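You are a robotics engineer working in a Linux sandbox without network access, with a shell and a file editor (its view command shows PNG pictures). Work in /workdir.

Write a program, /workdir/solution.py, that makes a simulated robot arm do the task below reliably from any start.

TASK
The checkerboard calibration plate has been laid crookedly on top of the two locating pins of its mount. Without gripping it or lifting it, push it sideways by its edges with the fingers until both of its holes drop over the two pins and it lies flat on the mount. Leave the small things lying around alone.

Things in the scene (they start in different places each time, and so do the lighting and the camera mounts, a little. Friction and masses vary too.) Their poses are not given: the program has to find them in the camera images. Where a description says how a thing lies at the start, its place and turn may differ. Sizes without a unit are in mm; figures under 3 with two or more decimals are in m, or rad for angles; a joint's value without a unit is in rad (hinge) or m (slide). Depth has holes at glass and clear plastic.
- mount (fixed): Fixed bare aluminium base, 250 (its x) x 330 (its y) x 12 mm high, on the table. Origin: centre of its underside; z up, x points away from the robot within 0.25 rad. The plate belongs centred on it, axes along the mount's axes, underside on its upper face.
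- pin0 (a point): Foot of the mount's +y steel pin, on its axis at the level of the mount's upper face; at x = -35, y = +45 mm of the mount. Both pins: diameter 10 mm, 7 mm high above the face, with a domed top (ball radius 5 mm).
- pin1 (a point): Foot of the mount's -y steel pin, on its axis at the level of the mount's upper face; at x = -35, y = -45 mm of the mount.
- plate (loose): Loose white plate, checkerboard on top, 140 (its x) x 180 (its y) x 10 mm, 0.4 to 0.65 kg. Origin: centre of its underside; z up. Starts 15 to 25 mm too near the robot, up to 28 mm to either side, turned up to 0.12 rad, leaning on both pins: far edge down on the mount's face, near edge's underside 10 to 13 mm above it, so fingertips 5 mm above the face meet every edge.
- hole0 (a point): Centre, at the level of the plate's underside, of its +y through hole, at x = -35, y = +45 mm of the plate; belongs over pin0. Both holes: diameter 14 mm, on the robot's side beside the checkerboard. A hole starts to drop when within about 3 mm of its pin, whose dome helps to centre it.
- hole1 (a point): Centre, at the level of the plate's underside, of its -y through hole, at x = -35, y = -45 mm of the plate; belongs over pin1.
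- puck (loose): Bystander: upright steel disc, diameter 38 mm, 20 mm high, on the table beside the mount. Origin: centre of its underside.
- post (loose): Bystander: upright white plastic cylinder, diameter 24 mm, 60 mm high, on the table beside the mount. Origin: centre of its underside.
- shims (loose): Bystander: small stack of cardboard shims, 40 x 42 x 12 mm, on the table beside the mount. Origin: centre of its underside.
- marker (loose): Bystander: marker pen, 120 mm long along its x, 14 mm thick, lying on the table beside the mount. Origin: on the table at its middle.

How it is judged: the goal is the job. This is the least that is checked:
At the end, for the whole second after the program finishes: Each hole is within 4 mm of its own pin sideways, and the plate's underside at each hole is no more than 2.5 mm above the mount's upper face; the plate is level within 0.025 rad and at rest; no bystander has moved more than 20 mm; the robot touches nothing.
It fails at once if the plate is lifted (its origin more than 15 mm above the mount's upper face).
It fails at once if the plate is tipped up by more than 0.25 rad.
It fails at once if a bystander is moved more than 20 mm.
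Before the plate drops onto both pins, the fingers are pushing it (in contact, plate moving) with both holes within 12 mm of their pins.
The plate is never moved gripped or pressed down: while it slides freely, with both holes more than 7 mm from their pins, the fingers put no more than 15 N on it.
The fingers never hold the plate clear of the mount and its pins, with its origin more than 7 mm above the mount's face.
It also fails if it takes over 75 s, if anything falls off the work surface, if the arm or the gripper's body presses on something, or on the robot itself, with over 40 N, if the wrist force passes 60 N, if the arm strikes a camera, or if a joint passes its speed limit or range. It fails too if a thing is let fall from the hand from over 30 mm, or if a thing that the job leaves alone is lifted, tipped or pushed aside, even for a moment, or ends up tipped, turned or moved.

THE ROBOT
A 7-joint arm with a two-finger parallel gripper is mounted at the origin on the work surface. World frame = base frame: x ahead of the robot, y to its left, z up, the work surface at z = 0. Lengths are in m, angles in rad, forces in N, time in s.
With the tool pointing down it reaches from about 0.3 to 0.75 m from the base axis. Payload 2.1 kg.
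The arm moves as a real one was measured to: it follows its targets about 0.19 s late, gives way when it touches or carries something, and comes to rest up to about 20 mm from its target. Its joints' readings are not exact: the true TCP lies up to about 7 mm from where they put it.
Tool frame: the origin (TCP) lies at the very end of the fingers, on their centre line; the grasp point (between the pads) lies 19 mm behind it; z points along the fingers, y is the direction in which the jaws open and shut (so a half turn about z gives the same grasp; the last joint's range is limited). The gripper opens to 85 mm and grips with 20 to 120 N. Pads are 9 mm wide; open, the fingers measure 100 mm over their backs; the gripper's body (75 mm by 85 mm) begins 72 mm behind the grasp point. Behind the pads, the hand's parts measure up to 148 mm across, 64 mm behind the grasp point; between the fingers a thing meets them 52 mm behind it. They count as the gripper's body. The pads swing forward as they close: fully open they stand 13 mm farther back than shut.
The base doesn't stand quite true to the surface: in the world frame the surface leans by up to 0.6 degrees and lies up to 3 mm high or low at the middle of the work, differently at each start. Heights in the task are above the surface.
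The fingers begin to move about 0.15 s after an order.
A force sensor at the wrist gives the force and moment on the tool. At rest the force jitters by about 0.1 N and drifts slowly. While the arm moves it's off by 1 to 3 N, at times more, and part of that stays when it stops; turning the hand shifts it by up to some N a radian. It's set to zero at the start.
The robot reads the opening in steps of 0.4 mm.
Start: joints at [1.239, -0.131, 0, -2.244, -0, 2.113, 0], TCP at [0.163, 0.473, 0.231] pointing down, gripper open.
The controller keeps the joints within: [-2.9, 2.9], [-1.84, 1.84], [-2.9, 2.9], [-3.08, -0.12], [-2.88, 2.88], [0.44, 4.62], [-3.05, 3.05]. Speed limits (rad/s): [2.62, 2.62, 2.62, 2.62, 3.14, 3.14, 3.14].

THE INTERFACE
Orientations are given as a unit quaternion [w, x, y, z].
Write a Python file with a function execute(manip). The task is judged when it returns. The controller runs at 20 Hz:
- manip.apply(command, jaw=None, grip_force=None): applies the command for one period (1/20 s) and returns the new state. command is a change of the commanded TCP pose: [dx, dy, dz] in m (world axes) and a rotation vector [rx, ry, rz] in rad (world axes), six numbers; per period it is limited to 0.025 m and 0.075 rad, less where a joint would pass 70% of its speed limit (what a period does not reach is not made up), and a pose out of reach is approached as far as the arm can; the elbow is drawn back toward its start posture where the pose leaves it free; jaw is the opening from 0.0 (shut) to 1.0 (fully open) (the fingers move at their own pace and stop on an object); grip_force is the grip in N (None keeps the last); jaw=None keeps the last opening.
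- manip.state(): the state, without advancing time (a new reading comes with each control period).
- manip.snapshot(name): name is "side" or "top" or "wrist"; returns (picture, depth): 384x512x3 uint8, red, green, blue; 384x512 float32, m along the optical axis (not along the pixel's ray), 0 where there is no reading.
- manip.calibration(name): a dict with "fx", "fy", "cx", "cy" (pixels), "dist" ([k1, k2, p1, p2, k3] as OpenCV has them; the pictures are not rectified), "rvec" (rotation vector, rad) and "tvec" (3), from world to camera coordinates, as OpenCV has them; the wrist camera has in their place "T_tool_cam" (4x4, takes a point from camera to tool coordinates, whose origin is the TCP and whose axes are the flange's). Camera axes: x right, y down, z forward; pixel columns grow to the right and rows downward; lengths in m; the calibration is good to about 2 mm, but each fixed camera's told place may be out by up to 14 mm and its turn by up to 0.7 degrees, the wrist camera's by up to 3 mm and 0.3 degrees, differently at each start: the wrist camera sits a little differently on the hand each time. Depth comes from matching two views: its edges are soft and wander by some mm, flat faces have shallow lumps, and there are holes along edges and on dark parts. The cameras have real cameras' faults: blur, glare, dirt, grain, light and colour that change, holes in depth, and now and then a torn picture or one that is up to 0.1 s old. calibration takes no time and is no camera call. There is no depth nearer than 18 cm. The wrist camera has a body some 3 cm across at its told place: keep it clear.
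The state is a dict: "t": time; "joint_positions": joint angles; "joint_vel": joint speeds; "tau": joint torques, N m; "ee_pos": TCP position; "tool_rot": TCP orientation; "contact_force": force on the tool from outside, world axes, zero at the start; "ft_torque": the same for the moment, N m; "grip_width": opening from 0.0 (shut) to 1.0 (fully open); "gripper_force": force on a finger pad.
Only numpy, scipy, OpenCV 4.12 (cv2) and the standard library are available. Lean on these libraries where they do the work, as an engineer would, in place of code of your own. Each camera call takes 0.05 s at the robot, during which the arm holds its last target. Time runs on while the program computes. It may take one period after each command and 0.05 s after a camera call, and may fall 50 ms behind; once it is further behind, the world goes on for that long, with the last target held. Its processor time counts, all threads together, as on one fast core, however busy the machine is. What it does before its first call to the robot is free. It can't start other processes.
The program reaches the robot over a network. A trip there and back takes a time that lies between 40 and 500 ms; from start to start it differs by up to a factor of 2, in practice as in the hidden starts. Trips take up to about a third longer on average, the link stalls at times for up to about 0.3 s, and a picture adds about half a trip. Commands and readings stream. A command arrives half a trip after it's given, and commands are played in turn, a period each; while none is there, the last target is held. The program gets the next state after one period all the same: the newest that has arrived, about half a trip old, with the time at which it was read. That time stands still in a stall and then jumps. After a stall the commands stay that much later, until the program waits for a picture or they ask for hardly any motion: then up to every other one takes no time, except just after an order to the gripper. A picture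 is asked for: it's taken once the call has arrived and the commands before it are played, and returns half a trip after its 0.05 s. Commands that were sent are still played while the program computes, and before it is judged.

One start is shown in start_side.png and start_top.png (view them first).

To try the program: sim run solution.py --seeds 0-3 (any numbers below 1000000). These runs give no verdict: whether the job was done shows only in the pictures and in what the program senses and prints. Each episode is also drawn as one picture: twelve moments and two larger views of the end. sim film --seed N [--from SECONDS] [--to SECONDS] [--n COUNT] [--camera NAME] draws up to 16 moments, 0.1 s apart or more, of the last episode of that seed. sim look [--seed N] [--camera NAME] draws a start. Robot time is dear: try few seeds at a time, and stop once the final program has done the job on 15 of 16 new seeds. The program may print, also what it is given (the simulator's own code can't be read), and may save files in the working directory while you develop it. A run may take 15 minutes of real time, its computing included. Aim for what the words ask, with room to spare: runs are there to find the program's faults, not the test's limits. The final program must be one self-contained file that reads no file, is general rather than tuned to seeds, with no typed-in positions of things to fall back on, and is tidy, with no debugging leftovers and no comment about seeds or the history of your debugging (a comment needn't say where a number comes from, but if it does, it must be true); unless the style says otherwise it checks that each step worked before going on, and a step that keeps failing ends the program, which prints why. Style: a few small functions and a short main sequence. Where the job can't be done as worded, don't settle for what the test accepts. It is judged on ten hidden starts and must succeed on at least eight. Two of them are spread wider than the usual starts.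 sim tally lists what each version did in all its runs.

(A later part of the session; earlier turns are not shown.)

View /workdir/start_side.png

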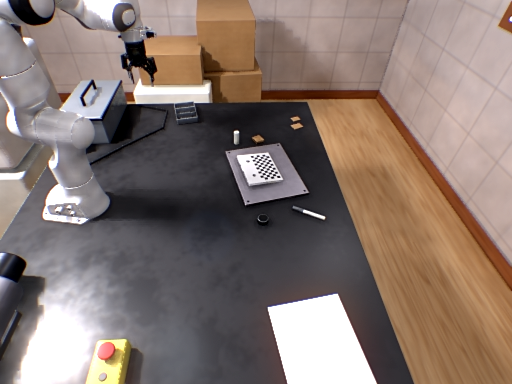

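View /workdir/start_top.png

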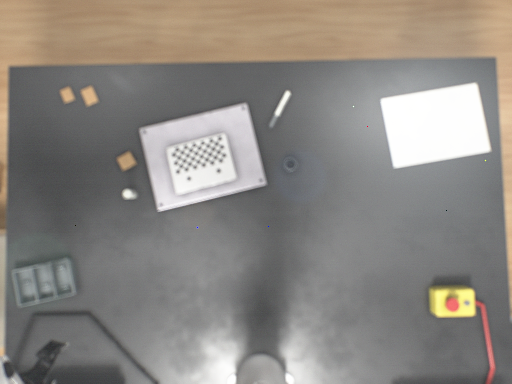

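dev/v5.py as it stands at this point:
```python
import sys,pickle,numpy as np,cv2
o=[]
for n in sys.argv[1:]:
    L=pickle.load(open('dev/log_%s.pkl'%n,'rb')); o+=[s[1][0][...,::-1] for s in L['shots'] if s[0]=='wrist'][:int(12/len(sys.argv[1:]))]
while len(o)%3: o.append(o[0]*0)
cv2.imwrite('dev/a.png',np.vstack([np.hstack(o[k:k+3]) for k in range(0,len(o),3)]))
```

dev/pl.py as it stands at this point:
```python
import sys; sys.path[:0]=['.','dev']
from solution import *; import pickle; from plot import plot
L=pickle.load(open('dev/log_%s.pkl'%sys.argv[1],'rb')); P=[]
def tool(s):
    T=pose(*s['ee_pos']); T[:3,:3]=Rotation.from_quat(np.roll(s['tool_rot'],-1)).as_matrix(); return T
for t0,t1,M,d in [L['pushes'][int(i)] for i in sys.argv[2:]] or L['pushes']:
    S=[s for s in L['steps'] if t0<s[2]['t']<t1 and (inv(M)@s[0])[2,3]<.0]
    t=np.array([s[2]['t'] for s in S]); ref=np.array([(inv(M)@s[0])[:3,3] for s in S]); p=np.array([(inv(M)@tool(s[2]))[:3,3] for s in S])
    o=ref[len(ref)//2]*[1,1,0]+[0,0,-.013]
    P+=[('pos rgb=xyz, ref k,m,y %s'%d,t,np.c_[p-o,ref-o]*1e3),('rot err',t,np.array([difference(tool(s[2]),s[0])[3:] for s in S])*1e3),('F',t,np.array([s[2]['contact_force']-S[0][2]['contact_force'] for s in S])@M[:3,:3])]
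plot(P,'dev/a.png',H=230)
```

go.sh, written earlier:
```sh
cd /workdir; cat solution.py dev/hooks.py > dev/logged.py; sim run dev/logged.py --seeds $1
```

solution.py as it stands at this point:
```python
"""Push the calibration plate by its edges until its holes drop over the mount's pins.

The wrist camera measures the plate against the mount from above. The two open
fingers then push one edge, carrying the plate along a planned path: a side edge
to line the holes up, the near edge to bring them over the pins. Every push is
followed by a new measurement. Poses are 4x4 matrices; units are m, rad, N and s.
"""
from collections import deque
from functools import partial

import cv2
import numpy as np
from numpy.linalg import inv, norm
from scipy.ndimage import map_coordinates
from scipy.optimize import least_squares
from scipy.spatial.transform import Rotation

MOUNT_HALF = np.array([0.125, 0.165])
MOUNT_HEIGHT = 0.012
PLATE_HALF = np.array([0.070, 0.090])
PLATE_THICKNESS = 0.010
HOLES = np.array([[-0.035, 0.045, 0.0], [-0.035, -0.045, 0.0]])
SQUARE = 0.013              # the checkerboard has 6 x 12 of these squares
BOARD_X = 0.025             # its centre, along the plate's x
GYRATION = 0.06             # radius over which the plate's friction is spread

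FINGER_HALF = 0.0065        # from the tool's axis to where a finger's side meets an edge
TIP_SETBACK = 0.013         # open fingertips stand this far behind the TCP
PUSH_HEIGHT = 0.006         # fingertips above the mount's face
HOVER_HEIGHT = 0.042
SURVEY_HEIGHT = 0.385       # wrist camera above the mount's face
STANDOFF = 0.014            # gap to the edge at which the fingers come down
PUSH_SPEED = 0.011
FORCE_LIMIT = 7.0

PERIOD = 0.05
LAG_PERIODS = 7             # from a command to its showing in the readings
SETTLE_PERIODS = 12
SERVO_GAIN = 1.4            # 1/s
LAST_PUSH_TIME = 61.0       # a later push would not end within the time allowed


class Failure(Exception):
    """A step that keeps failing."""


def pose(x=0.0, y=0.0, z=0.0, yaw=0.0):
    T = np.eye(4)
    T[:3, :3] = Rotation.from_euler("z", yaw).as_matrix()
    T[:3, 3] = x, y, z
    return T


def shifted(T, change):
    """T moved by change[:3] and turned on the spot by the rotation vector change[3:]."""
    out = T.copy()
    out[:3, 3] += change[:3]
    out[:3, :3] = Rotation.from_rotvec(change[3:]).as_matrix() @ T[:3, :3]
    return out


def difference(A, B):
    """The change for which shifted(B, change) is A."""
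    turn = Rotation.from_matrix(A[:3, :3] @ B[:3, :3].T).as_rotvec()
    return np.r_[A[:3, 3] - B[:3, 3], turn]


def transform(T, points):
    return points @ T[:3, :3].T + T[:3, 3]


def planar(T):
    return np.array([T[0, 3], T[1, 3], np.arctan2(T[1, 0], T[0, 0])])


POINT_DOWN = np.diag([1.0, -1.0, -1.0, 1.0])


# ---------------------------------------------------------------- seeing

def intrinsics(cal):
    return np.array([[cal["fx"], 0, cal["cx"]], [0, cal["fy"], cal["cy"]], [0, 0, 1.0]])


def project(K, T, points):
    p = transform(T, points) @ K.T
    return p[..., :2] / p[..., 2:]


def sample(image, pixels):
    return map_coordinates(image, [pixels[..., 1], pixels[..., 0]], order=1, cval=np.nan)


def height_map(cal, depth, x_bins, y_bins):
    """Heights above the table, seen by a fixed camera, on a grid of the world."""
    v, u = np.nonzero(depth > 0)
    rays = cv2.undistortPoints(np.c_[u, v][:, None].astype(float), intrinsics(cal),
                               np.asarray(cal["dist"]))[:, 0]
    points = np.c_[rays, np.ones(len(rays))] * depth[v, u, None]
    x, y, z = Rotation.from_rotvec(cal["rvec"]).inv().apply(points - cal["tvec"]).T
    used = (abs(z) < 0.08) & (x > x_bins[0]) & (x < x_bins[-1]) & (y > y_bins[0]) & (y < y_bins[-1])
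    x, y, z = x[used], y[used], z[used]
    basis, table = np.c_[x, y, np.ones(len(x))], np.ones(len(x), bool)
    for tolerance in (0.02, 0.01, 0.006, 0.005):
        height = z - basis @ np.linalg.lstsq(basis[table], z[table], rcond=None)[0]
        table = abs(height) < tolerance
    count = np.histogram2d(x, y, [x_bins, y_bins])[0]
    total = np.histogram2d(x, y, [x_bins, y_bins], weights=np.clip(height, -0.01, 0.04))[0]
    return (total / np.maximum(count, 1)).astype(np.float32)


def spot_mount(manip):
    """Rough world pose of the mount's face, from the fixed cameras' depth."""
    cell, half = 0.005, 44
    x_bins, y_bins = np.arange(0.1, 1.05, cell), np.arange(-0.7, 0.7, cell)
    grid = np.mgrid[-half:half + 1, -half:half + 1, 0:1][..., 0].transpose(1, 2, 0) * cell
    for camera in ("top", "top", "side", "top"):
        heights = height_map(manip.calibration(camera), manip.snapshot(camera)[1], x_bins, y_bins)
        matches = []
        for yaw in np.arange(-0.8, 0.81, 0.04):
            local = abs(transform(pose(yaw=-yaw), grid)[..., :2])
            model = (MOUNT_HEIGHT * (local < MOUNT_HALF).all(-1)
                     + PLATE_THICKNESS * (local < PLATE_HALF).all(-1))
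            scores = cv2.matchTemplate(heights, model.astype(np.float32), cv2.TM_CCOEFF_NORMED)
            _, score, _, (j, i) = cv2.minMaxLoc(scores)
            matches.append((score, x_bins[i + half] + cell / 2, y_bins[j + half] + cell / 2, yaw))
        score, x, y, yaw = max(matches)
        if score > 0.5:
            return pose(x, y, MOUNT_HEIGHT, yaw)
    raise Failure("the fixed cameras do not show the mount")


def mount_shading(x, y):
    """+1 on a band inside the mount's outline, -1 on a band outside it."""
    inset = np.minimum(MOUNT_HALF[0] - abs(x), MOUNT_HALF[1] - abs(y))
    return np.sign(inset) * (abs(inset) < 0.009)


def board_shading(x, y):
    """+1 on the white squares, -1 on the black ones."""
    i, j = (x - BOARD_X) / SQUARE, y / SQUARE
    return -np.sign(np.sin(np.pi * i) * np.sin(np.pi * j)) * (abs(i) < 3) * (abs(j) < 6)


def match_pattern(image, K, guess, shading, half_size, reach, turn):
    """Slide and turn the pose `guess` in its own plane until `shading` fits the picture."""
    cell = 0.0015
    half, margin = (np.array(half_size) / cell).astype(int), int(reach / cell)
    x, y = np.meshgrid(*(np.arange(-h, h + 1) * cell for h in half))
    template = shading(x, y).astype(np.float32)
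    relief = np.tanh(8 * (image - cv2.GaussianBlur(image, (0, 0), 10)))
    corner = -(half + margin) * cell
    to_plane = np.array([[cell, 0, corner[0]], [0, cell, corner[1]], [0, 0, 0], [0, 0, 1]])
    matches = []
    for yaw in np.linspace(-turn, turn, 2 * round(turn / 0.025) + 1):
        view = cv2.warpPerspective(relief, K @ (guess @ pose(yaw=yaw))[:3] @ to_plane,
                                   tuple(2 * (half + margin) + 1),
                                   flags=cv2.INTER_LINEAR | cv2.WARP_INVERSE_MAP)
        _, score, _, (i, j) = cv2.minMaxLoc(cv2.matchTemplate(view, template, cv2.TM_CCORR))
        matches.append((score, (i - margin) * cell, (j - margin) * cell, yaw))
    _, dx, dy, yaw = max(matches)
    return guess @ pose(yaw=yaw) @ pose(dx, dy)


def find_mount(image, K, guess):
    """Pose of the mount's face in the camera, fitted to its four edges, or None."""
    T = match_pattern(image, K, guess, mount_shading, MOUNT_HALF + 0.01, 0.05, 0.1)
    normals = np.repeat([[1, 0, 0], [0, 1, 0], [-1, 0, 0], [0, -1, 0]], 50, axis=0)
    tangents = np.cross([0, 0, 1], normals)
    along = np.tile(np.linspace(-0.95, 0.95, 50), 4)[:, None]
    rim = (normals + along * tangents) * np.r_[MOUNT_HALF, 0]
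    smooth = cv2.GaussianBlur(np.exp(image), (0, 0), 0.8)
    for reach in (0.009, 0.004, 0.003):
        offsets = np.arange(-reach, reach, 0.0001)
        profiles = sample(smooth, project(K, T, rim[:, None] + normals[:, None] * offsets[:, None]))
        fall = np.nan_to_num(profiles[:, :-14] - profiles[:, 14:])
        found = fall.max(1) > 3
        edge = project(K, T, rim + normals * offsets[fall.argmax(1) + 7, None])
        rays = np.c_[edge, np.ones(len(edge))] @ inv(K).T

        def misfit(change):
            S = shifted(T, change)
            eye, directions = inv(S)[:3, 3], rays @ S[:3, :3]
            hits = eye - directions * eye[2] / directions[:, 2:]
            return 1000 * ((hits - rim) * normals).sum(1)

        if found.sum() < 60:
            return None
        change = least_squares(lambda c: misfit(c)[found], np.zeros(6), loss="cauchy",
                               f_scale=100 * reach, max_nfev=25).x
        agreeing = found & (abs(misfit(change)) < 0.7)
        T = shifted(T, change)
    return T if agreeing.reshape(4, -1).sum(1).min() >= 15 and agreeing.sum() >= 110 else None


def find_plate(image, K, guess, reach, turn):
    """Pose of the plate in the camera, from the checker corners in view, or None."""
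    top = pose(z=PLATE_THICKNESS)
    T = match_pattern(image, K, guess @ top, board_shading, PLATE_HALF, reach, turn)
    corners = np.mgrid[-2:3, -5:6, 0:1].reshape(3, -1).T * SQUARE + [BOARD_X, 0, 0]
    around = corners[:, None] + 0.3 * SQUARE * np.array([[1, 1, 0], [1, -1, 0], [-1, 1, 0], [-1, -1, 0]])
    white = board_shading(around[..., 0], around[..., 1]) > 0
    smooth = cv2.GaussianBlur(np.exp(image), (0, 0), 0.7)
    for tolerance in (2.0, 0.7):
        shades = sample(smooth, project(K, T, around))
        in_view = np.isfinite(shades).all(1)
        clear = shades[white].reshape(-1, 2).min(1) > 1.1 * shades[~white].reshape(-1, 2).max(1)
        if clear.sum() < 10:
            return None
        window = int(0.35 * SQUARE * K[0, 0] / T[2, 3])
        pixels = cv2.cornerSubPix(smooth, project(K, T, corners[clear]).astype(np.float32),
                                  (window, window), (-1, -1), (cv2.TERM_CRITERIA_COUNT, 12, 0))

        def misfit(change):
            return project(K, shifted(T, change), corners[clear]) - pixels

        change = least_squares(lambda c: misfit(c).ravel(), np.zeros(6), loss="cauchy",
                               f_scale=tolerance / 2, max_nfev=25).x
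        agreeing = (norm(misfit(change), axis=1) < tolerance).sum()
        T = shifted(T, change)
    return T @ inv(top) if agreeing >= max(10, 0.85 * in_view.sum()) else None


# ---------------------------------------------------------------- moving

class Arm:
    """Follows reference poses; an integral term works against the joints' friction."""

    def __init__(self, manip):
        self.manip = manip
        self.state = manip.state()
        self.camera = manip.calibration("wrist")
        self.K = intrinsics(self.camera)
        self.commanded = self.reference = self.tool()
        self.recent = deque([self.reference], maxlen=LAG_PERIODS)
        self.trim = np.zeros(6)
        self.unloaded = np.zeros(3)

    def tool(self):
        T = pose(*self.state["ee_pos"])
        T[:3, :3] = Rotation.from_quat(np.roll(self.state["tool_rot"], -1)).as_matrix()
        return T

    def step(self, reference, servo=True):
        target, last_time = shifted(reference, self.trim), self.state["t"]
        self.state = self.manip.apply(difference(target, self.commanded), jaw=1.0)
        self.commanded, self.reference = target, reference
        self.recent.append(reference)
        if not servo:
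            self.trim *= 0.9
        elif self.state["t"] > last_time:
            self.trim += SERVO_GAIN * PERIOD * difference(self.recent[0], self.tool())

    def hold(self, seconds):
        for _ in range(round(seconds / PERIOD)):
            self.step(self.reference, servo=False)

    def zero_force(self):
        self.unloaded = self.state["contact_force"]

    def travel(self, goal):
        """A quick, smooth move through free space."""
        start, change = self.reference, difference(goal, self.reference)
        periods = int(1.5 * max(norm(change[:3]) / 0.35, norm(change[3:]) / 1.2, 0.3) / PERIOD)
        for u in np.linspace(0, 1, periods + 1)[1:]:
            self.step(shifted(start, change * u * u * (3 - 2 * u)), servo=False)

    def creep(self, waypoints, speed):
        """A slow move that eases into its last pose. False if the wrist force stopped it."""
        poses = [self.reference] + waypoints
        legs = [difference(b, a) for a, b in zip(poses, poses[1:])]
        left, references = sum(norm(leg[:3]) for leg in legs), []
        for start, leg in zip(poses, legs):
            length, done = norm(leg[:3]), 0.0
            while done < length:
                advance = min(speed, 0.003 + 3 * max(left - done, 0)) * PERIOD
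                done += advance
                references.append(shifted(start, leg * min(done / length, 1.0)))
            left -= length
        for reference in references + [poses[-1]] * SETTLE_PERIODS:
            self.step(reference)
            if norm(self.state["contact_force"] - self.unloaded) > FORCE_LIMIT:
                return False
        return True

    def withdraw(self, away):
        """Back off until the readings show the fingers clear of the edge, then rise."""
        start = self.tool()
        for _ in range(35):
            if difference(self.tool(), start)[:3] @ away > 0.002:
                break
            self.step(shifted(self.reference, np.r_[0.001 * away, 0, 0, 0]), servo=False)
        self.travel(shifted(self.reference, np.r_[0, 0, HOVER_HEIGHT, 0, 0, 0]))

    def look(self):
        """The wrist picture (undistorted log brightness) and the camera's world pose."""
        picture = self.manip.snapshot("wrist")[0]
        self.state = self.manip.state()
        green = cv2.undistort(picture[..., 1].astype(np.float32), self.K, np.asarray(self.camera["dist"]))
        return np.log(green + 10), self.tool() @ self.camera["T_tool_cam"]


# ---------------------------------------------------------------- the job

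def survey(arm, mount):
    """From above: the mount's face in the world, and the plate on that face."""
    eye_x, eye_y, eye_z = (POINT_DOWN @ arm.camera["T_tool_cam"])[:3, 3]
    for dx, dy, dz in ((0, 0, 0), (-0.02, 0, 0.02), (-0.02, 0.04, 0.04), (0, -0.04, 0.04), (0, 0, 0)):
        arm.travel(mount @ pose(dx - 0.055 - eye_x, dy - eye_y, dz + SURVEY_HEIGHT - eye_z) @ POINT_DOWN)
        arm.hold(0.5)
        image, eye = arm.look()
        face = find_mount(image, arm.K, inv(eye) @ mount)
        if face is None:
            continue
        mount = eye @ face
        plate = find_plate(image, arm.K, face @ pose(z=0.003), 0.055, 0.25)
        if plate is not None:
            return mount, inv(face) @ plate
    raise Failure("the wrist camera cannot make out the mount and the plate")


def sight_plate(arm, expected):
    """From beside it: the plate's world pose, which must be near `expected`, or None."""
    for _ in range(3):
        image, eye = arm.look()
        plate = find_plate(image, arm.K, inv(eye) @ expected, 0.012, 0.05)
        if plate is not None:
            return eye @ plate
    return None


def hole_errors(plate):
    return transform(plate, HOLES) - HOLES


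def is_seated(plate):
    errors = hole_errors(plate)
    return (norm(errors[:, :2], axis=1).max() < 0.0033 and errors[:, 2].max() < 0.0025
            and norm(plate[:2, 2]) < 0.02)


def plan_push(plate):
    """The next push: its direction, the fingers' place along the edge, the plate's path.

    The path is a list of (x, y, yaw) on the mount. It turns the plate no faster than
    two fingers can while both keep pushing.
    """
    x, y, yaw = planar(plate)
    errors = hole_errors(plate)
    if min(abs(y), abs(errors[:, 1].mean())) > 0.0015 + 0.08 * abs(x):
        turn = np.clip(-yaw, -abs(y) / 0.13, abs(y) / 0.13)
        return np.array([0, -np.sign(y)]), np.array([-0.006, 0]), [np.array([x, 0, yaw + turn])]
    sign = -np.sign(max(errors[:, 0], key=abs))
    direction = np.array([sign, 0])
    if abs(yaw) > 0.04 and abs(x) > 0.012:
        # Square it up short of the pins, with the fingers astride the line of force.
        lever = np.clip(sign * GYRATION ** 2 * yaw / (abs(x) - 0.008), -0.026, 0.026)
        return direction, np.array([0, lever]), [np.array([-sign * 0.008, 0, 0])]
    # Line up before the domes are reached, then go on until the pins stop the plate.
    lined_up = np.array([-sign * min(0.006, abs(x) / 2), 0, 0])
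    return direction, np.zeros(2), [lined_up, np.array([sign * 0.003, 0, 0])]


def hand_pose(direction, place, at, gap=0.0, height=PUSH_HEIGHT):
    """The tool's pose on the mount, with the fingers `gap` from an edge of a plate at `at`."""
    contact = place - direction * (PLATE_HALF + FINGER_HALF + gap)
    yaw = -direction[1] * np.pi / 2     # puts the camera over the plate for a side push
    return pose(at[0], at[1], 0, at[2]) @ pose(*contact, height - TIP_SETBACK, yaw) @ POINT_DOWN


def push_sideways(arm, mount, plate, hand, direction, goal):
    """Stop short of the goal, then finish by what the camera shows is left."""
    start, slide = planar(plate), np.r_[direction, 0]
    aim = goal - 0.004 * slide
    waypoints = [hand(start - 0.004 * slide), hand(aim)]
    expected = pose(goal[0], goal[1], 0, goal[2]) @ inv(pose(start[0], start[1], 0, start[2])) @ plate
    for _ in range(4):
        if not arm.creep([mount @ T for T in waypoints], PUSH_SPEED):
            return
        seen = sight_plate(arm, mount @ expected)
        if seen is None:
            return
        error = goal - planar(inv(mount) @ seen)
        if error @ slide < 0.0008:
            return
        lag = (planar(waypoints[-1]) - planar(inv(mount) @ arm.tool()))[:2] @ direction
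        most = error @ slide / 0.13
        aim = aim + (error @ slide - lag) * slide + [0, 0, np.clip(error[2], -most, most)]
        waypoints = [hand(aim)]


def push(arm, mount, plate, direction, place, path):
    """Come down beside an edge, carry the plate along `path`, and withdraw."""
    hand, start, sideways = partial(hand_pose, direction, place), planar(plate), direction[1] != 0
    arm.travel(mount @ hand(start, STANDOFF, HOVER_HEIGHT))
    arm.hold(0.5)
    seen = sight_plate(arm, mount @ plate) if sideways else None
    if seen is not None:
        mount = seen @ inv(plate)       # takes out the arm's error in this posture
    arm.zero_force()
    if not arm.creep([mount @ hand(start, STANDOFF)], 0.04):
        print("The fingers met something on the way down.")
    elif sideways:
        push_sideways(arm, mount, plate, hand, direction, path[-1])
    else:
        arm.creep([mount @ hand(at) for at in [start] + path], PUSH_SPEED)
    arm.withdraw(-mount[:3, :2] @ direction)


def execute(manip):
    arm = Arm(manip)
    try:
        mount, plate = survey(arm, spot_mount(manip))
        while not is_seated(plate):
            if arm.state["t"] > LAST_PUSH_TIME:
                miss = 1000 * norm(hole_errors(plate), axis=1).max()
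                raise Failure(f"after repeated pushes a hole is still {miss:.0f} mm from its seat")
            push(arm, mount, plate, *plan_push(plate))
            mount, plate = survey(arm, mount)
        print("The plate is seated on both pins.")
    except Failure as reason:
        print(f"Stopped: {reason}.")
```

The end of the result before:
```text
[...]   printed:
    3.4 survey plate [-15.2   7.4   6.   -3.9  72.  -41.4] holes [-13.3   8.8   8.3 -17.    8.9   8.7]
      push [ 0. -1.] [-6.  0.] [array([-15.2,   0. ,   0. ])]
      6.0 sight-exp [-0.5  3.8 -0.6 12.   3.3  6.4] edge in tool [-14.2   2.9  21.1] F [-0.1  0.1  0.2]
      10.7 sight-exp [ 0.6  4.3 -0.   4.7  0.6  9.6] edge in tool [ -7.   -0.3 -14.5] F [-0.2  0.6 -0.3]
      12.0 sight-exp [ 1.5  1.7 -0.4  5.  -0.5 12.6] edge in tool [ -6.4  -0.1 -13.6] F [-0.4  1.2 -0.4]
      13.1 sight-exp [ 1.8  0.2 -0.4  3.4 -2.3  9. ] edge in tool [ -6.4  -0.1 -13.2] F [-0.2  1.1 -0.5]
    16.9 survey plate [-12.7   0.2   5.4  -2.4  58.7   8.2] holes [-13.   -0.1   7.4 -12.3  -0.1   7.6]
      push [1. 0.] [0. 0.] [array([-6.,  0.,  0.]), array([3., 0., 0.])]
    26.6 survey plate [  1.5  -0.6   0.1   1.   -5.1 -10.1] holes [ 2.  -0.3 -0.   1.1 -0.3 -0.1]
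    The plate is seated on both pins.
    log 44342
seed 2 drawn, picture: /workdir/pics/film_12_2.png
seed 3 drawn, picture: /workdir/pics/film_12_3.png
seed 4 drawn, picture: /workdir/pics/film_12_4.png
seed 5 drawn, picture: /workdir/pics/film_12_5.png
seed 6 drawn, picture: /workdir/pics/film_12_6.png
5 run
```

```bash
cd /workdir; cat > dev/chk.py <<'E'
import sys; sys.path[:0]=['.','dev']
from solution import *; import pickle,base
np.set_printoptions(precision=1,suppress=True,linewidth=170)
def fit(P):
    A=np.c_[P[:,:2],np.ones(len(P))]; k=np.ones(len(P),bool)
    for _ in range(3): p=np.linalg.lstsq(A[k],P[k,2],rcond=None)[0]; k=abs(A@p-P[:,2])<.002
    return p
for n in sys.argv[1:]:
    L=pickle.load(open('dev/log_%s.pkl'%n,'rb')); F=L['finds']
    for a,b in zip(F,F[1:]):
        if a[0]=='find_mount' and b[0]=='find_plate' and a[3] is not None and b[3] is not None:
            d=L['shots'][a[1]][1][1]; C=base.cloud(L['cal']['wrist'],d)[d>0]; P=transform(inv(a[3]),C); Q=transform(inv(b[3]),C); pl=inv(a[3])@b[3]
            m=fit(P[(abs(P[:,:2])<MOUNT_HALF-.01).all(1)&~(abs(Q[:,:2])<PLATE_HALF+.015).all(1)&(abs(P[:,2])<.02)]); p=fit(P[(abs(Q[:,:2])<PLATE_HALF-.008).all(1)&(abs(Q[:,2]-.01)<.006)])
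            print(n,'pic: slope',-pl[:2,2]*1e3,'holes z',hole_errors(pl)[:,2]*1e3,'| depth mount',m*1e3,'plate-mount slope',(p-m)[:2]*1e3,'holes z',(np.c_[HOLES[:,:2],[1,1]]@(p-m)-.01)*1e3)
E
python dev/chk.py 15166 44342 36150 93410 87684 15921 77748; python dev/v5.py 15166; cp dev/a.png dev/b.png; python dev/pl.py 15166 1 2
```

View /workdir/dev/b.png

View /workdir/dev/a.png

```text
15166 pic: slope [-80.5   1.7] holes z [10.1 10.8] | depth mount [ 0.   2.  -0.5] plate-mount slope [-77.    1.6] holes z [7.1 6.9]
15166 pic: slope [-30.4   1.5] holes z [3.2 3.1] | depth mount [ 7.   6.8 -0.2] plate-mount slope [ 1.  -0.3] holes z [0.2 0.2]
15166 pic: slope [-23.9  -2. ] holes z [3.1 3.3] | depth mount [ 6.3  1.7 -0.1] plate-mount slope [ 0.8 -0.2] holes z [0.2 0.2]
15166 pic: slope [-4.2  5.6] holes z [1.9 1.4] | depth mount [-1.4  3.3 -0.7] plate-mount slope [ 0.9 -0.5] holes z [0.2 0.2]
44342 pic: slope [-72.1  -0.9] holes z [8.3 8.7] | depth mount [-2.3  1.5  0.5] plate-mount slope [-73.4   0.2] holes z [7. 7.]
44342 pic: slope [-58.6  -2.9] holes z [7.4 7.6] | depth mount [-0.2  0.6  0.5] plate-mount slope [-71.9   0.1] holes z [7. 7.]
44342 pic: slope [5.1 1. ] holes z [-0.  -0.1] | depth mount [-4.3  2.8  0.3] plate-mount slope [1.1 0.1] holes z [0.1 0.1]
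36150 pic: slope [-74.5  -0.2] holes z [8.7 9.2] | depth mount [-2.6 -1.  -1.5] plate-mount slope [-73.8   0. ] holes z [7.1 7.1]
36150 pic: slope [-75.    1.9] holes z [8.7 8.9] | depth mount [-1.4  1.2 -1.6] plate-mount slope [-75.1  -0.5] holes z [7.1 7.1]
36150 pic: slope [ 1.8 -4.6] holes z [0.6 1. ] | depth mount [ 2.7 -0.4 -1.4] plate-mount slope [ 0.5 -0.6] holes z [0.2 0.2]
93410 pic: slope [-73.8   2.5] holes z [9.1 9.5] | depth mount [ 2.2  3.  -0.3] plate-mount slope [-78.8   1.1] holes z [7.1 7. ]
93410 pic: slope [-0.3  0.1] holes z [1.2 1.2] | depth mount [ 1.6  0.9 -0.2] plate-mount slope [0.8 0.5] holes z [0.2 0.1]
87684 pic: slope [-72.6   2.2] holes z [8.7 9.2] | depth mount [ 0.5  1.2 -0. ] plate-mount slope [-72.1   0.3] holes z [7.  6.9]
87684 pic: slope [-72.7   4.2] holes z [8.8 8.5] | depth mount [2.3 0.9 0.1] plate-mount slope [-76.4   0.5] holes z [7.  6.9]
87684 pic: slope [6.9 1.8] holes z [0.4 0.2] | depth mount [1.6 0.8 0. ] plate-mount slope [ 1.2 -0.3] holes z [0.1 0.1]
15921 pic: slope [-73.5  -7.6] holes z [8.3 8.6] | depth mount [-0.  -3.1  1.3] plate-mount slope [-76.   -2.8] holes z [6.8 7.1]
15921 pic: slope [-78.3  -4.8] holes z [8.4 8.7] | depth mount [-0.6 -3.5  1.3] plate-mount slope [-76.  -1.] holes z [6.9 7. ]
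15921 pic: slope [ 7.3 -4.4] holes z [0.2 0.6] | depth mount [ 6.4 -2.4  2.7] plate-mount slope [0.7 0. ] holes z [0.1 0.1]
77748 pic: slope [-88.7   4.9] holes z [10.6 10.3] | depth mount [-2.9  0.8  0.7] plate-mount slope [-80.6   1.5] holes z [7.  6.9]
77748 pic: slope [-1.9 -5.1] holes z [0.8 1.3] | depth mount [-4.4 -1.9  0.8] plate-mount slope [ 1.1 -0.1] holes z [0.1 0.1]
```

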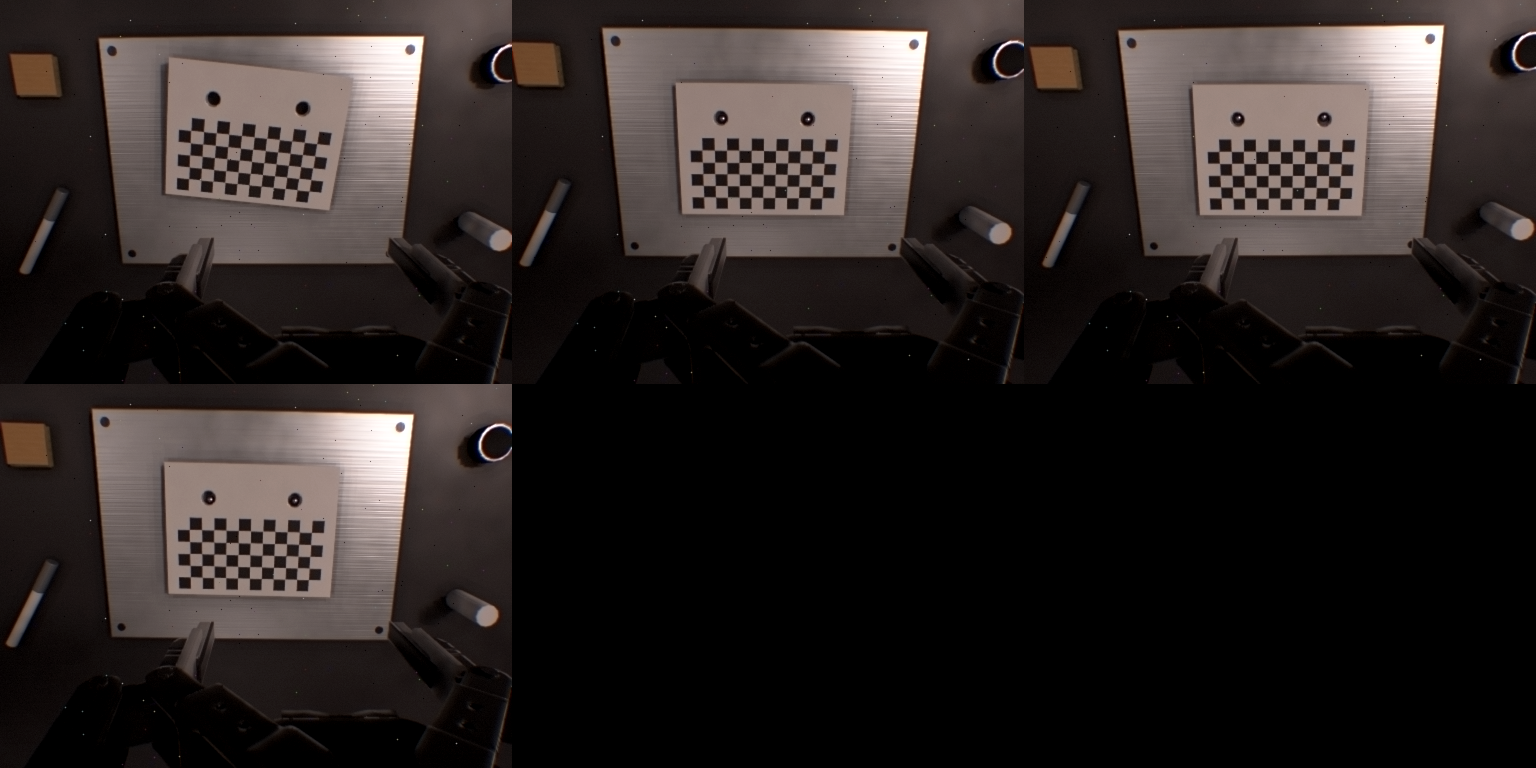

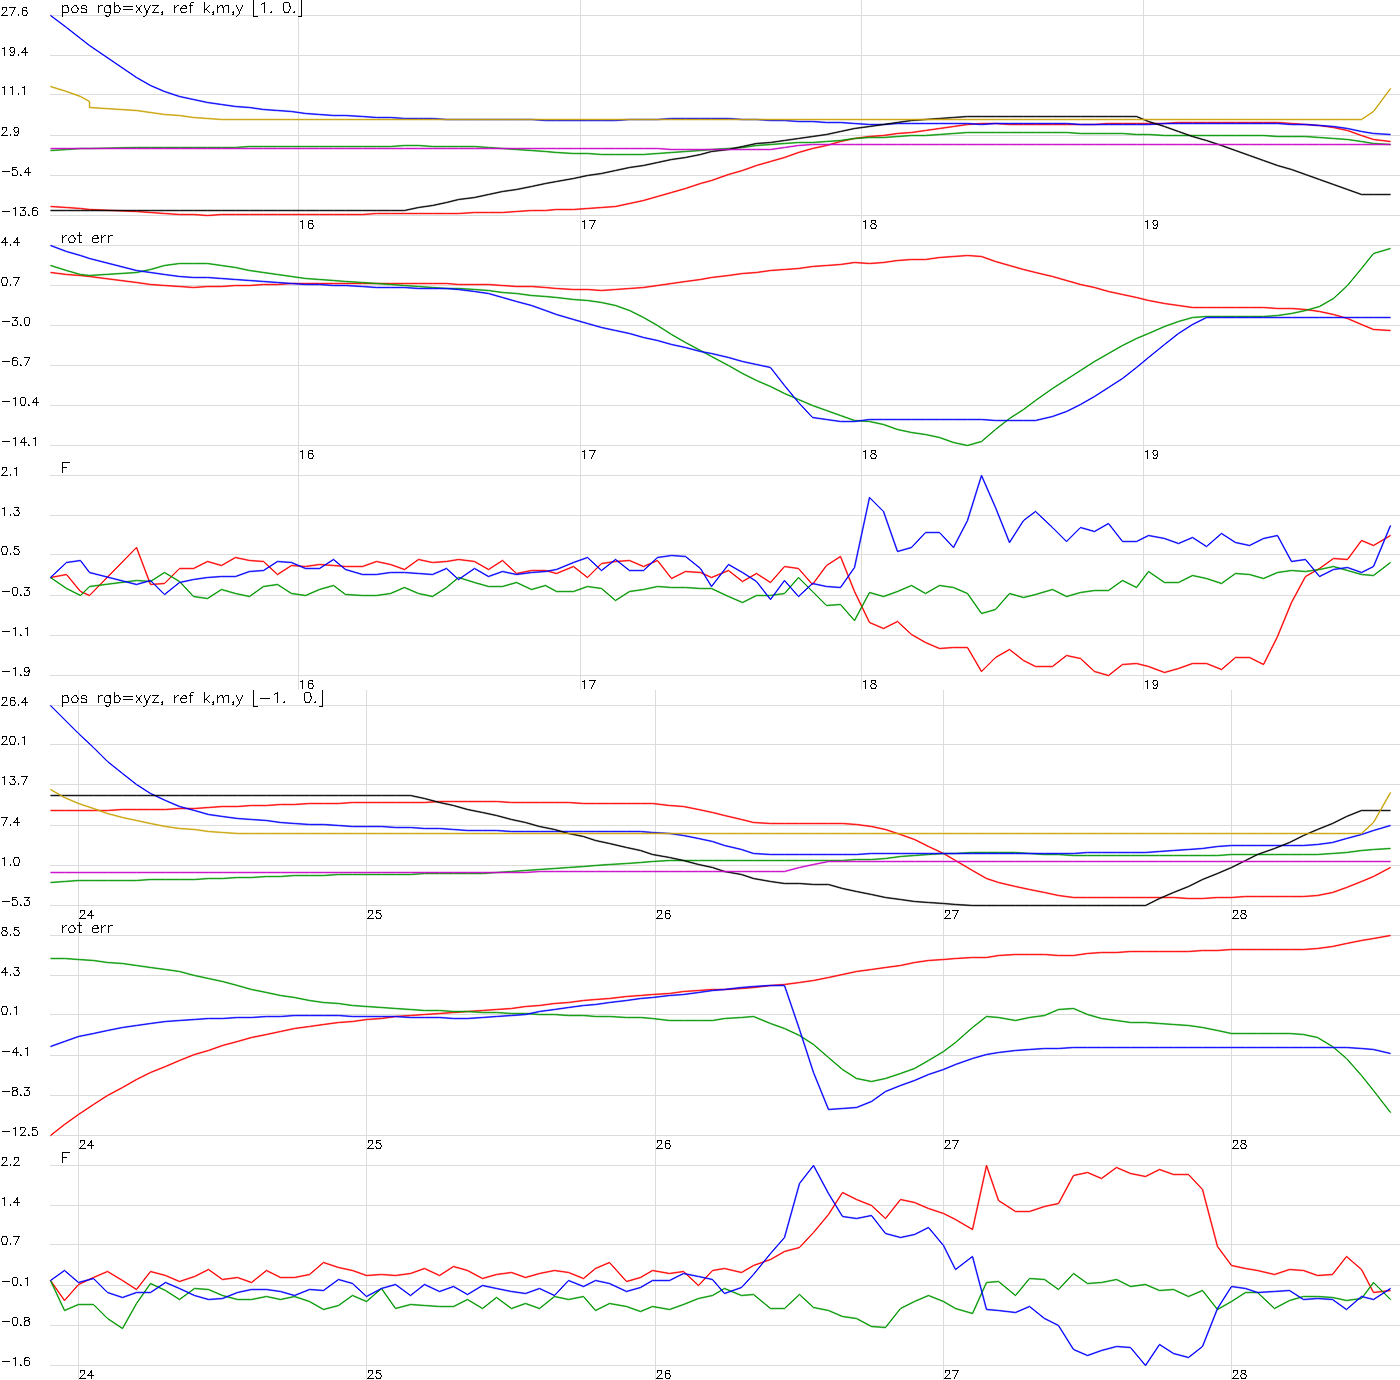

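```bash
cd /workdir; python - <<'E'
s=open('solution.py').read()
s=s.replace('''def height_map(cal, depth, x_bins, y_bins):
    """Heights above the table, seen by a fixed camera, on a grid of the world."""
    v, u = np.nonzero(depth > 0)
    rays = cv2.undistortPoints(np.c_[u, v][:, None].astype(float), intrinsics(cal),
                               np.asarray(cal["dist"]))[:, 0]
    points = np.c_[rays, np.ones(len(rays))] * depth[v, u, None]
    x, y, z = Rotation.from_rotvec(cal["rvec"]).inv().apply(points - cal["tvec"]).T
    used = (abs(z) < 0.08) & (x > x_bins[0]) & (x < x_bins[-1]) & (y > y_bins[0]) & (y < y_bins[-1])
    x, y, z = x[used], y[used], z[used]
    basis, table = np.c_[x, y, np.ones(len(x))], np.ones(len(x), bool)
    for tolerance in (0.02, 0.01, 0.006, 0.005):
        height = z - basis @ np.linalg.lstsq(basis[table], z[table], rcond=None)[0]
        table = abs(height) < tolerance
''','''def depth_points(cal, depth, stride=1):
    """The depth readings as points in the camera's frame."""
    v, u = np.mgrid[0:depth.shape[0]:stride, 0:depth.shape[1]:stride].reshape(2, -1)
    rays = cv2.undistortPoints(np.c_[u, v][:, None].astype(float), intrinsics(cal),
                               np.asarray(cal["dist"]))[:, 0]
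    return (np.c_[rays, np.ones(len(rays))] * depth[v, u, None])[depth[v, u] > 0]


def fit_plane(points, tolerances):
    """(a, b, c) of the plane z = a x + b y + c through most points, and their heights above it."""
    basis, kept = np.c_[points[:, :2], np.ones(len(points))], np.ones(len(points), bool)
    for tolerance in tolerances:
        plane = np.linalg.lstsq(basis[kept], points[kept, 2], rcond=None)[0]
        height = points[:, 2] - basis @ plane
        kept = abs(height) < tolerance
    return plane, height


def height_map(cal, depth, x_bins, y_bins):
    """Heights above the table, seen by a fixed camera, on a grid of the world."""
    points = Rotation.from_rotvec(cal["rvec"]).inv().apply(depth_points(cal, depth) - cal["tvec"])
    points = points[((points > [x_bins[0], y_bins[0], -0.08]) & (points < [x_bins[-1], y_bins[-1], 0.08])).all(1)]
    x, y, _ = points.T
    height = fit_plane(points, (0.02, 0.01, 0.006, 0.005))[1]
''')
s=s.replace('''# ---------------------------------------------------------------- moving
''','''def within(T, points, half_size):
    return (abs(transform(inv(T), points)[:, :2]) < half_size).all(1)


def level_by_depth(T, points, anchor):
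    """T with the height and tilt of the face that `points` lie on, or None.

    `anchor`, a point of that face in T's frame, stays on its line of sight.
    """
    local = transform(inv(T), points) - anchor
    local = local[abs(local[:, 2]) < 0.012]
    if len(local) < 200:
        return None
    (a, b, c), _ = fit_plane(local, (0.004, 0.002, 0.002))
    normal, seen = T[:3, :3] @ [-a, -b, 1], transform(T, anchor)
    out = shifted(T, np.r_[0, 0, 0, np.cross(T[:3, 2], normal)])
    out[:3, 3] += seen * (1 + c / (normal @ seen)) - transform(out, anchor)
    return out


def measure(image, points, K, guess):
    """Poses of the mount's face and of the plate in the camera, or None."""
    face = find_mount(image, K, guess)
    plate = None if face is None else find_plate(image, K, face @ pose(z=0.003), 0.055, 0.25)
    if plate is None:
        return None
    on_face = within(face, points, MOUNT_HALF - 0.01) & ~within(plate, points, PLATE_HALF + 0.015)
    on_plate = within(plate, points, PLATE_HALF - 0.008)
    face = level_by_depth(face, points[on_face], np.zeros(3))
    plate = level_by_depth(plate, points[on_plate], np.array([BOARD_X, 0, PLATE_THICKNESS]))
    return None if face is None or plate is None else (face, plate)


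# ---------------------------------------------------------------- moving
''')
s=s.replace('''        """The wrist picture (undistorted log brightness) and the camera's world pose."""
        picture = self.manip.snapshot("wrist")[0]''','''        """The wrist picture (undistorted log brightness), its depth, the camera's world pose."""
        picture, depth = self.manip.snapshot("wrist")''').replace("return np.log(green + 10), self.tool()","return np.log(green + 10), depth, self.tool()")
a=s.index("        image, eye = arm.look()\n        face ="); b=s.index('    raise Failure("the wrist camera cannot')
s=s[:a]+'''        image, depth, eye = arm.look()
        found = measure(image, depth_points(arm.camera, depth, 3), arm.K, inv(eye) @ mount)
        if found is not None:
            face, plate = found
            return eye @ face, inv(face) @ plate
'''+s[b:]
s=s.replace("image, eye = arm.look()","image, _, eye = arm.look()")
s=s.replace("errors[:, 2].max() < 0.0025\n            and norm(plate[:2, 2]) < 0.02)","errors[:, 2].max() < 0.0012\n            and norm(plate[:2, 2]) < 0.012)").replace("< 0.0033 and","< 0.0037 and")
s=s.replace("np.r_[0.001 * away, 0, 0, 0]","np.r_[0.001 * away + [0, 0, 0.0002], 0, 0, 0]")
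open('solution.py','w').write(s)
E
cat > dev/re.py.txt <<'E'
E
rm dev/re.py.txt
cat > dev/replay.py <<'E'
import sys,glob; sys.path[:0]=['.','dev']
from solution import *; import pickle
np.set_printoptions(precision=1,suppress=True,linewidth=170)
for f in (['dev/log_%s.pkl'%n for n in sys.argv[1:]] or sorted(glob.glob('dev/log_*.pkl'))):
    L=pickle.load(open(f,'rb')); c=L['cal']['wrist']; K=intrinsics(c)
    for n,i,a,r in L['finds']:
        if n!='find_mount': continue
        pic,d=L['shots'][i][1]; im=np.log(cv2.undistort(pic[...,1].astype('float32'),K,c['dist'])+10)
        o=measure(im,depth_points(c,d,3),K,a[0])
        if o is None: print(f,i,'MISS'); continue
        p=inv(o[0])@o[1]; print(f,i,hole_errors(p).ravel()*1e3,p[:2,2]*1e3,is_seated(p))
E
python dev/replay.py
```

```text
dev/log_15166.pkl 1 [-19.7  -3.    8.5 -29.6  -2.5   9.1] [76.2 -1.7] False
dev/log_15166.pkl 2 [-1.6 -1.1  0.2 -1.9 -1.1  0.2] [-1.5  0.3] True
dev/log_15166.pkl 3 [ 1.7 -0.1  0.2  0.5 -0.1  0.2] [-0.4 -0.1] True
dev/log_15166.pkl 4 [-1.6 -0.9  0.1 -2.6 -0.9  0.2] [-0.8  0.9] True
dev/log_15921.pkl 1 [-19.4  21.3   8.3 -14.7  21.4   8.1] [76.8  2.1] False
dev/log_15921.pkl 5 [-17.1  -0.7   8.2 -15.2  -0.7   8.2] [76.   1.4] False
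dev/log_15921.pkl 6 [1.1 0.9 0.2 1.  0.9 0.1] [ 0.2 -0.2] True
dev/log_36150.pkl 1 [-15.2  -4.3   8.2 -22.2  -4.1   8.7] [73.8 -0.4] False
dev/log_36150.pkl 4 [-14.7   2.6   8.1 -19.6   2.8   8.6] [75.4  1. ] False
dev/log_36150.pkl 5 [-0.9 -0.2  0.2 -0.1 -0.1  0.3] [-0.5  0.9] True
dev/log_44342.pkl 1 [-13.2   8.8   7.9 -16.9   8.9   8.2] [72.8 -0.4] False
dev/log_44342.pkl 6 [-13.   -0.1   7.9 -12.3  -0.1   7.9] [71.3  0.2] False
dev/log_44342.pkl 7 [ 1.9 -0.2  0.2  1.  -0.2  0.1] [-1.7 -0.5] True
dev/log_77748.pkl 1 [-20.8  -3.4   8.7 -22.9  -3.3   8.8] [80.4 -0.8] False
dev/log_77748.pkl 2 [ 1.7 -0.8  0.1  1.6 -0.8  0.1] [-1.2  0.5] True
dev/log_87684.pkl 1 [-14.6  16.1   8.  -24.2  16.6   8.7] [71.4  0. ] False
dev/log_87684.pkl 5 [-17.7  -1.2   8.3 -17.9  -1.2   8.3] [77.1  0.1] False
dev/log_87684.pkl 6 [ 1.4 -0.9  0.1  1.  -0.9  0.1] [-1.6 -0.5] True
dev/log_93410.pkl 1 [-20.7  -1.3   8.6 -28.   -1.    9.1] [77.8 -0.5] False
dev/log_93410.pkl 2 [-1.4 -1.2  0.2 -1.  -1.2  0.1] [-0.4 -0.9] True
```

```bash
cd /workdir; rm dev/log_*.pkl; bash dev/go.sh 7-12 | grep -v drawn
```

```text
seed 7: ran (29.44 s, 0.37 s of it while the program computed)
  peaks (forces smoothed over 0.04 s; joint_speed as a share of its limit): {'wrist_N': 2.6, 'joint_speed': 0.38}
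  printed:
    3.6 survey plate [-22.4  20.8   5.9   3.3  76.3  78.1] holes [-25.7  17.9   8.7 -18.7  18.2   8.4]
      push [ 0. -1.] [-6.  0.] [array([-22.4,   0. ,   0. ])]
      6.4 sight-exp [ 2.   4.5 -0.1  6.7  4.5  4.5] edge in tool [-17.1   4.3  20.8] F [-0.2  0.1  0.2]
      12.4 sight-exp [ 1.5  4.3 -0.2 -8.6  5.3 35.3] edge in tool [ -7.1  -3.9 -14.4] F [0.7 0.7 1.1]
      13.7 sight-exp [ 0.5 -0.8 -0.2 -5.8  4.5  8.4] edge in tool [ -7.9  -3.7 -14.5] F [0.3 0.8 0.4]
    17.4 survey plate [-20.9  -0.6   5.8   0.2  78.2   7.5] holes [-21.1  -0.8   8.6 -20.4  -0.8   8.5]
      push [1. 0.] [0. 0.] [array([-6.,  0.,  0.]), array([3., 0., 0.])]
    28.0 survey plate [ 1.3  0.   0.1  0.8 -0.2 -2.4] holes [1.4 0.1 0.2 1.2 0.1 0.1]
    The plate is seated on both pins.
    log 19035
seed 8: ran (27.87 s, 0.34 s of it while the program computed)
  peaks (forces smoothed over 0.04 s; joint_speed as a share of its limit): {'wrist_N': 3.11, 'joint_speed': 0.36}
  printed:
    3.5 survey plate [-16.5  -6.3   5.7  -0.9  75.8 -30.7] holes [-15.   -5.2   8.3 -17.7  -5.2   8.3]
      push [0. 1.] [-6.  0.] [array([-16.5,   0. ,   0. ])]
      6.2 sight-exp [-5.5  2.5 -0.2  2.2  3.9  4.3] edge in tool [-24.2   2.   21.5] F [0.8 1.9 0.1]
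      10.9 sight-exp [  0.8  -4.6   0.2  -1.6  -2.1 -23.7] edge in tool [ -6.4   1.8 -15.2] F [ 0.7  1.5 -0.5]
      12.5 sight-exp [ 1.5  0.9 -0.2 -2.4 -2.6 -4.4] edge in tool [ -6.    1.6 -13.2] F [ 1.   1.3 -0.3]
    16.1 survey plate [-15.2   0.7   5.5  -0.   74.6  -6.3] holes [-14.9   0.9   8.2 -15.4   0.9   8.2]
      push [1. 0.] [0. 0.] [array([-6.,  0.,  0.]), array([3., 0., 0.])]
    26.4 survey plate [ 1.7 -0.3  0.2  0.3 -0.5 -4.7] holes [ 1.9 -0.1  0.2  1.5 -0.1  0.2]
    The plate is seated on both pins.
    log 29070
seed 9: ran (29.13 s, 0.31 s of it while the program computed)
  peaks (forces smoothed over 0.04 s; joint_speed as a share of its limit): {'wrist_N': 2.21, 'joint_speed': 0.44}
  printed:
    3.9 survey plate [-18.4  23.2   5.8   4.7  72.4 101. ] holes [-22.7  19.5   8.6 -13.6  19.9   8.1]
      push [ 0. -1.] [-6.  0.] [array([-18.4,   0. ,   0. ])]
      6.7 sight-exp [ 2.   2.3  2.7 -4.  -2.4  4.3] edge in tool [-19.6   3.2  19.1] F [ 0.   0.2 -0.2]
      12.8 sight-exp [ 5.4  4.5 -0.1 -9.7  5.7 24.3] edge in tool [ -6.8   0.1 -13.1] F [ 0.   1.6 -0.3]
      14.2 sight-exp [ 4.4 -0.6 -0.4 -6.1  4.3 14.6] edge in tool [ -7.5   0.3 -12.7] F [ 0.2  1.6 -0.4]
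    17.8 survey plate [-12.9  -1.1   5.4   1.2  72.   15.4] holes [-13.5  -1.6   8.  -12.2  -1.6   7.9]
      push [1. 0.] [0. 0.] [array([-6.,  0.,  0.]), array([3., 0., 0.])]
    27.7 survey plate [-0.2 -0.6  0.2  1.4 -2.4 -6.2] holes [ 0.1 -0.4  0.2 -0.5 -0.4  0.1]
    The plate is seated on both pins.
    log 02802
seed 10: ran (30.42 s, 0.43 s of it while the program computed)
  peaks (forces smoothed over 0.04 s; joint_speed as a share of its limit): {'wrist_N': 2.78, 'joint_speed': 0.37}
  printed:
    4.1 survey plate [-20.1 -20.6   5.8   6.4  71.6  81.7] holes [-23.5 -23.6   8.6 -16.2 -23.3   8. ]
      push [0. 1.] [-6.  0.] [array([-20.1,   0. ,   0. ])]
      7.0 sight-exp [-7.4  4.1 -0.8  4.2  8.9  2. ] edge in tool [-22.2   2.6  20.6] F [ 0.9 -0.1 -0.1]
      13.2 sight-exp [  1.5  -4.3   0.2  -7.6   2.9 -18.6] edge in tool [ -5.6  -0.1 -13.3] F [ 1.  -1.4 -0.4]
      14.7 sight-exp [ 1.5  0.7  0.2 -8.5  3.6 -5.3] edge in tool [ -5.8  -0.2 -13.3] F [ 1.1 -1.5 -0.5]
    18.3 survey plate [-19.    0.4   5.7   0.   78.   -8. ] holes [-18.5   0.7   8.5 -19.2   0.7   8.5]
      push [1. 0.] [0. 0.] [array([-6.,  0.,  0.]), array([3., 0., 0.])]
    29.0 survey plate [ 1.9  0.3  0.2  0.6  0.4 -4.9] holes [2.1 0.5 0.2 1.7 0.5 0.2]
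    The plate is seated on both pins.
    log 96037
seed 11: ran (30.54 s, 0.46 s of it while the program computed)
  peaks (forces smoothed over 0.04 s; joint_speed as a share of its limit): {'wrist_N': 4.01, 'joint_speed': 0.37}
  printed:
    4.0 survey plate [-23.8  23.9   6.1  -6.9  76.  -87.9] holes [-19.7  26.7   8.5 -27.5  27.1   9.1]
      push [ 0. -1.] [-6.  0.] [array([-23.8,   0. ,   0. ])]
      6.6 sight-exp [-2.6  3.7  0.9 -5.9  2.   4.3] edge in tool [-16.4   3.   20.5] F [-0.   0.   0.2]
      12.8 sight-exp [ 0.4  4.6 -0.5  8.3  5.7 19.8] edge in tool [ -4.8  -0.9 -13.1] F [ 0.5  0.7 -0.4]
      14.5 sight-exp [ 1.2 -0.8 -0.6  8.8  4.8  8. ] edge in tool [ -5.   -0.9 -12.9] F [ 0.6  0.6 -0.4]
    18.2 survey plate [-21.7  -1.    5.9   0.4  80.7   7.6] holes [-21.9  -1.3   8.7 -21.2  -1.3   8.7]
      push [1. 0.] [0. 0.] [array([-6.,  0.,  0.]), array([3., 0., 0.])]
    29.1 survey plate [ 1.7 -1.   0.2 -0.2 -0.2 -2.1] holes [ 1.8 -0.9  0.2  1.6 -0.9  0.2]
    The plate is seated on both pins.
    log 97975
seed 12: ran (28.72 s, 0.4 s of it while the program computed)
  peaks (forces smoothed over 0.04 s; joint_speed as a share of its limit): {'wrist_N': 2.46, 'joint_speed': 0.42}
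  printed:
    3.8 survey plate [-21.7 -14.7   5.8  -4.5  75.  -92.7] holes [-17.3 -11.7   8.3 -25.6 -11.3   8.7]
      push [0. 1.] [-6.  0.] [array([-21.7,   0. ,   0. ])]
      6.6 sight-exp [-2.9  4.3 -3.8  7.8 -9.8  4.3] edge in tool [-25.    1.5  24.1] F [0.6 0.  0. ]
      12.2 sight-exp [  6.5  -2.9   1.8   2.6  17.8 -32.7] edge in tool [ -7.6   0.3 -13.6] F [ 1.  -0.9  1.1]
      13.5 sight-exp [  5.7   0.9   1.5   2.4  17.6 -29.7] edge in tool [ -8.8  -0.6 -14.6] F [ 0.8 -1.1  1.9]
    17.1 survey plate [-15.5   1.1   5.5  -0.5  73.9 -31.4] holes [-14.    2.2   8.  -16.8   2.2   8.1]
      push [1. 0.] [0. 0.] [array([-6.,  0.,  0.]), array([3., 0., 0.])]
    27.3 survey plate [ 1.3 -0.5  0.1 -0.4 -1.  -6. ] holes [ 1.5 -0.3  0.1  1.  -0.3  0.1]
    The plate is seated on both pins.
    log 63545
6 run
```

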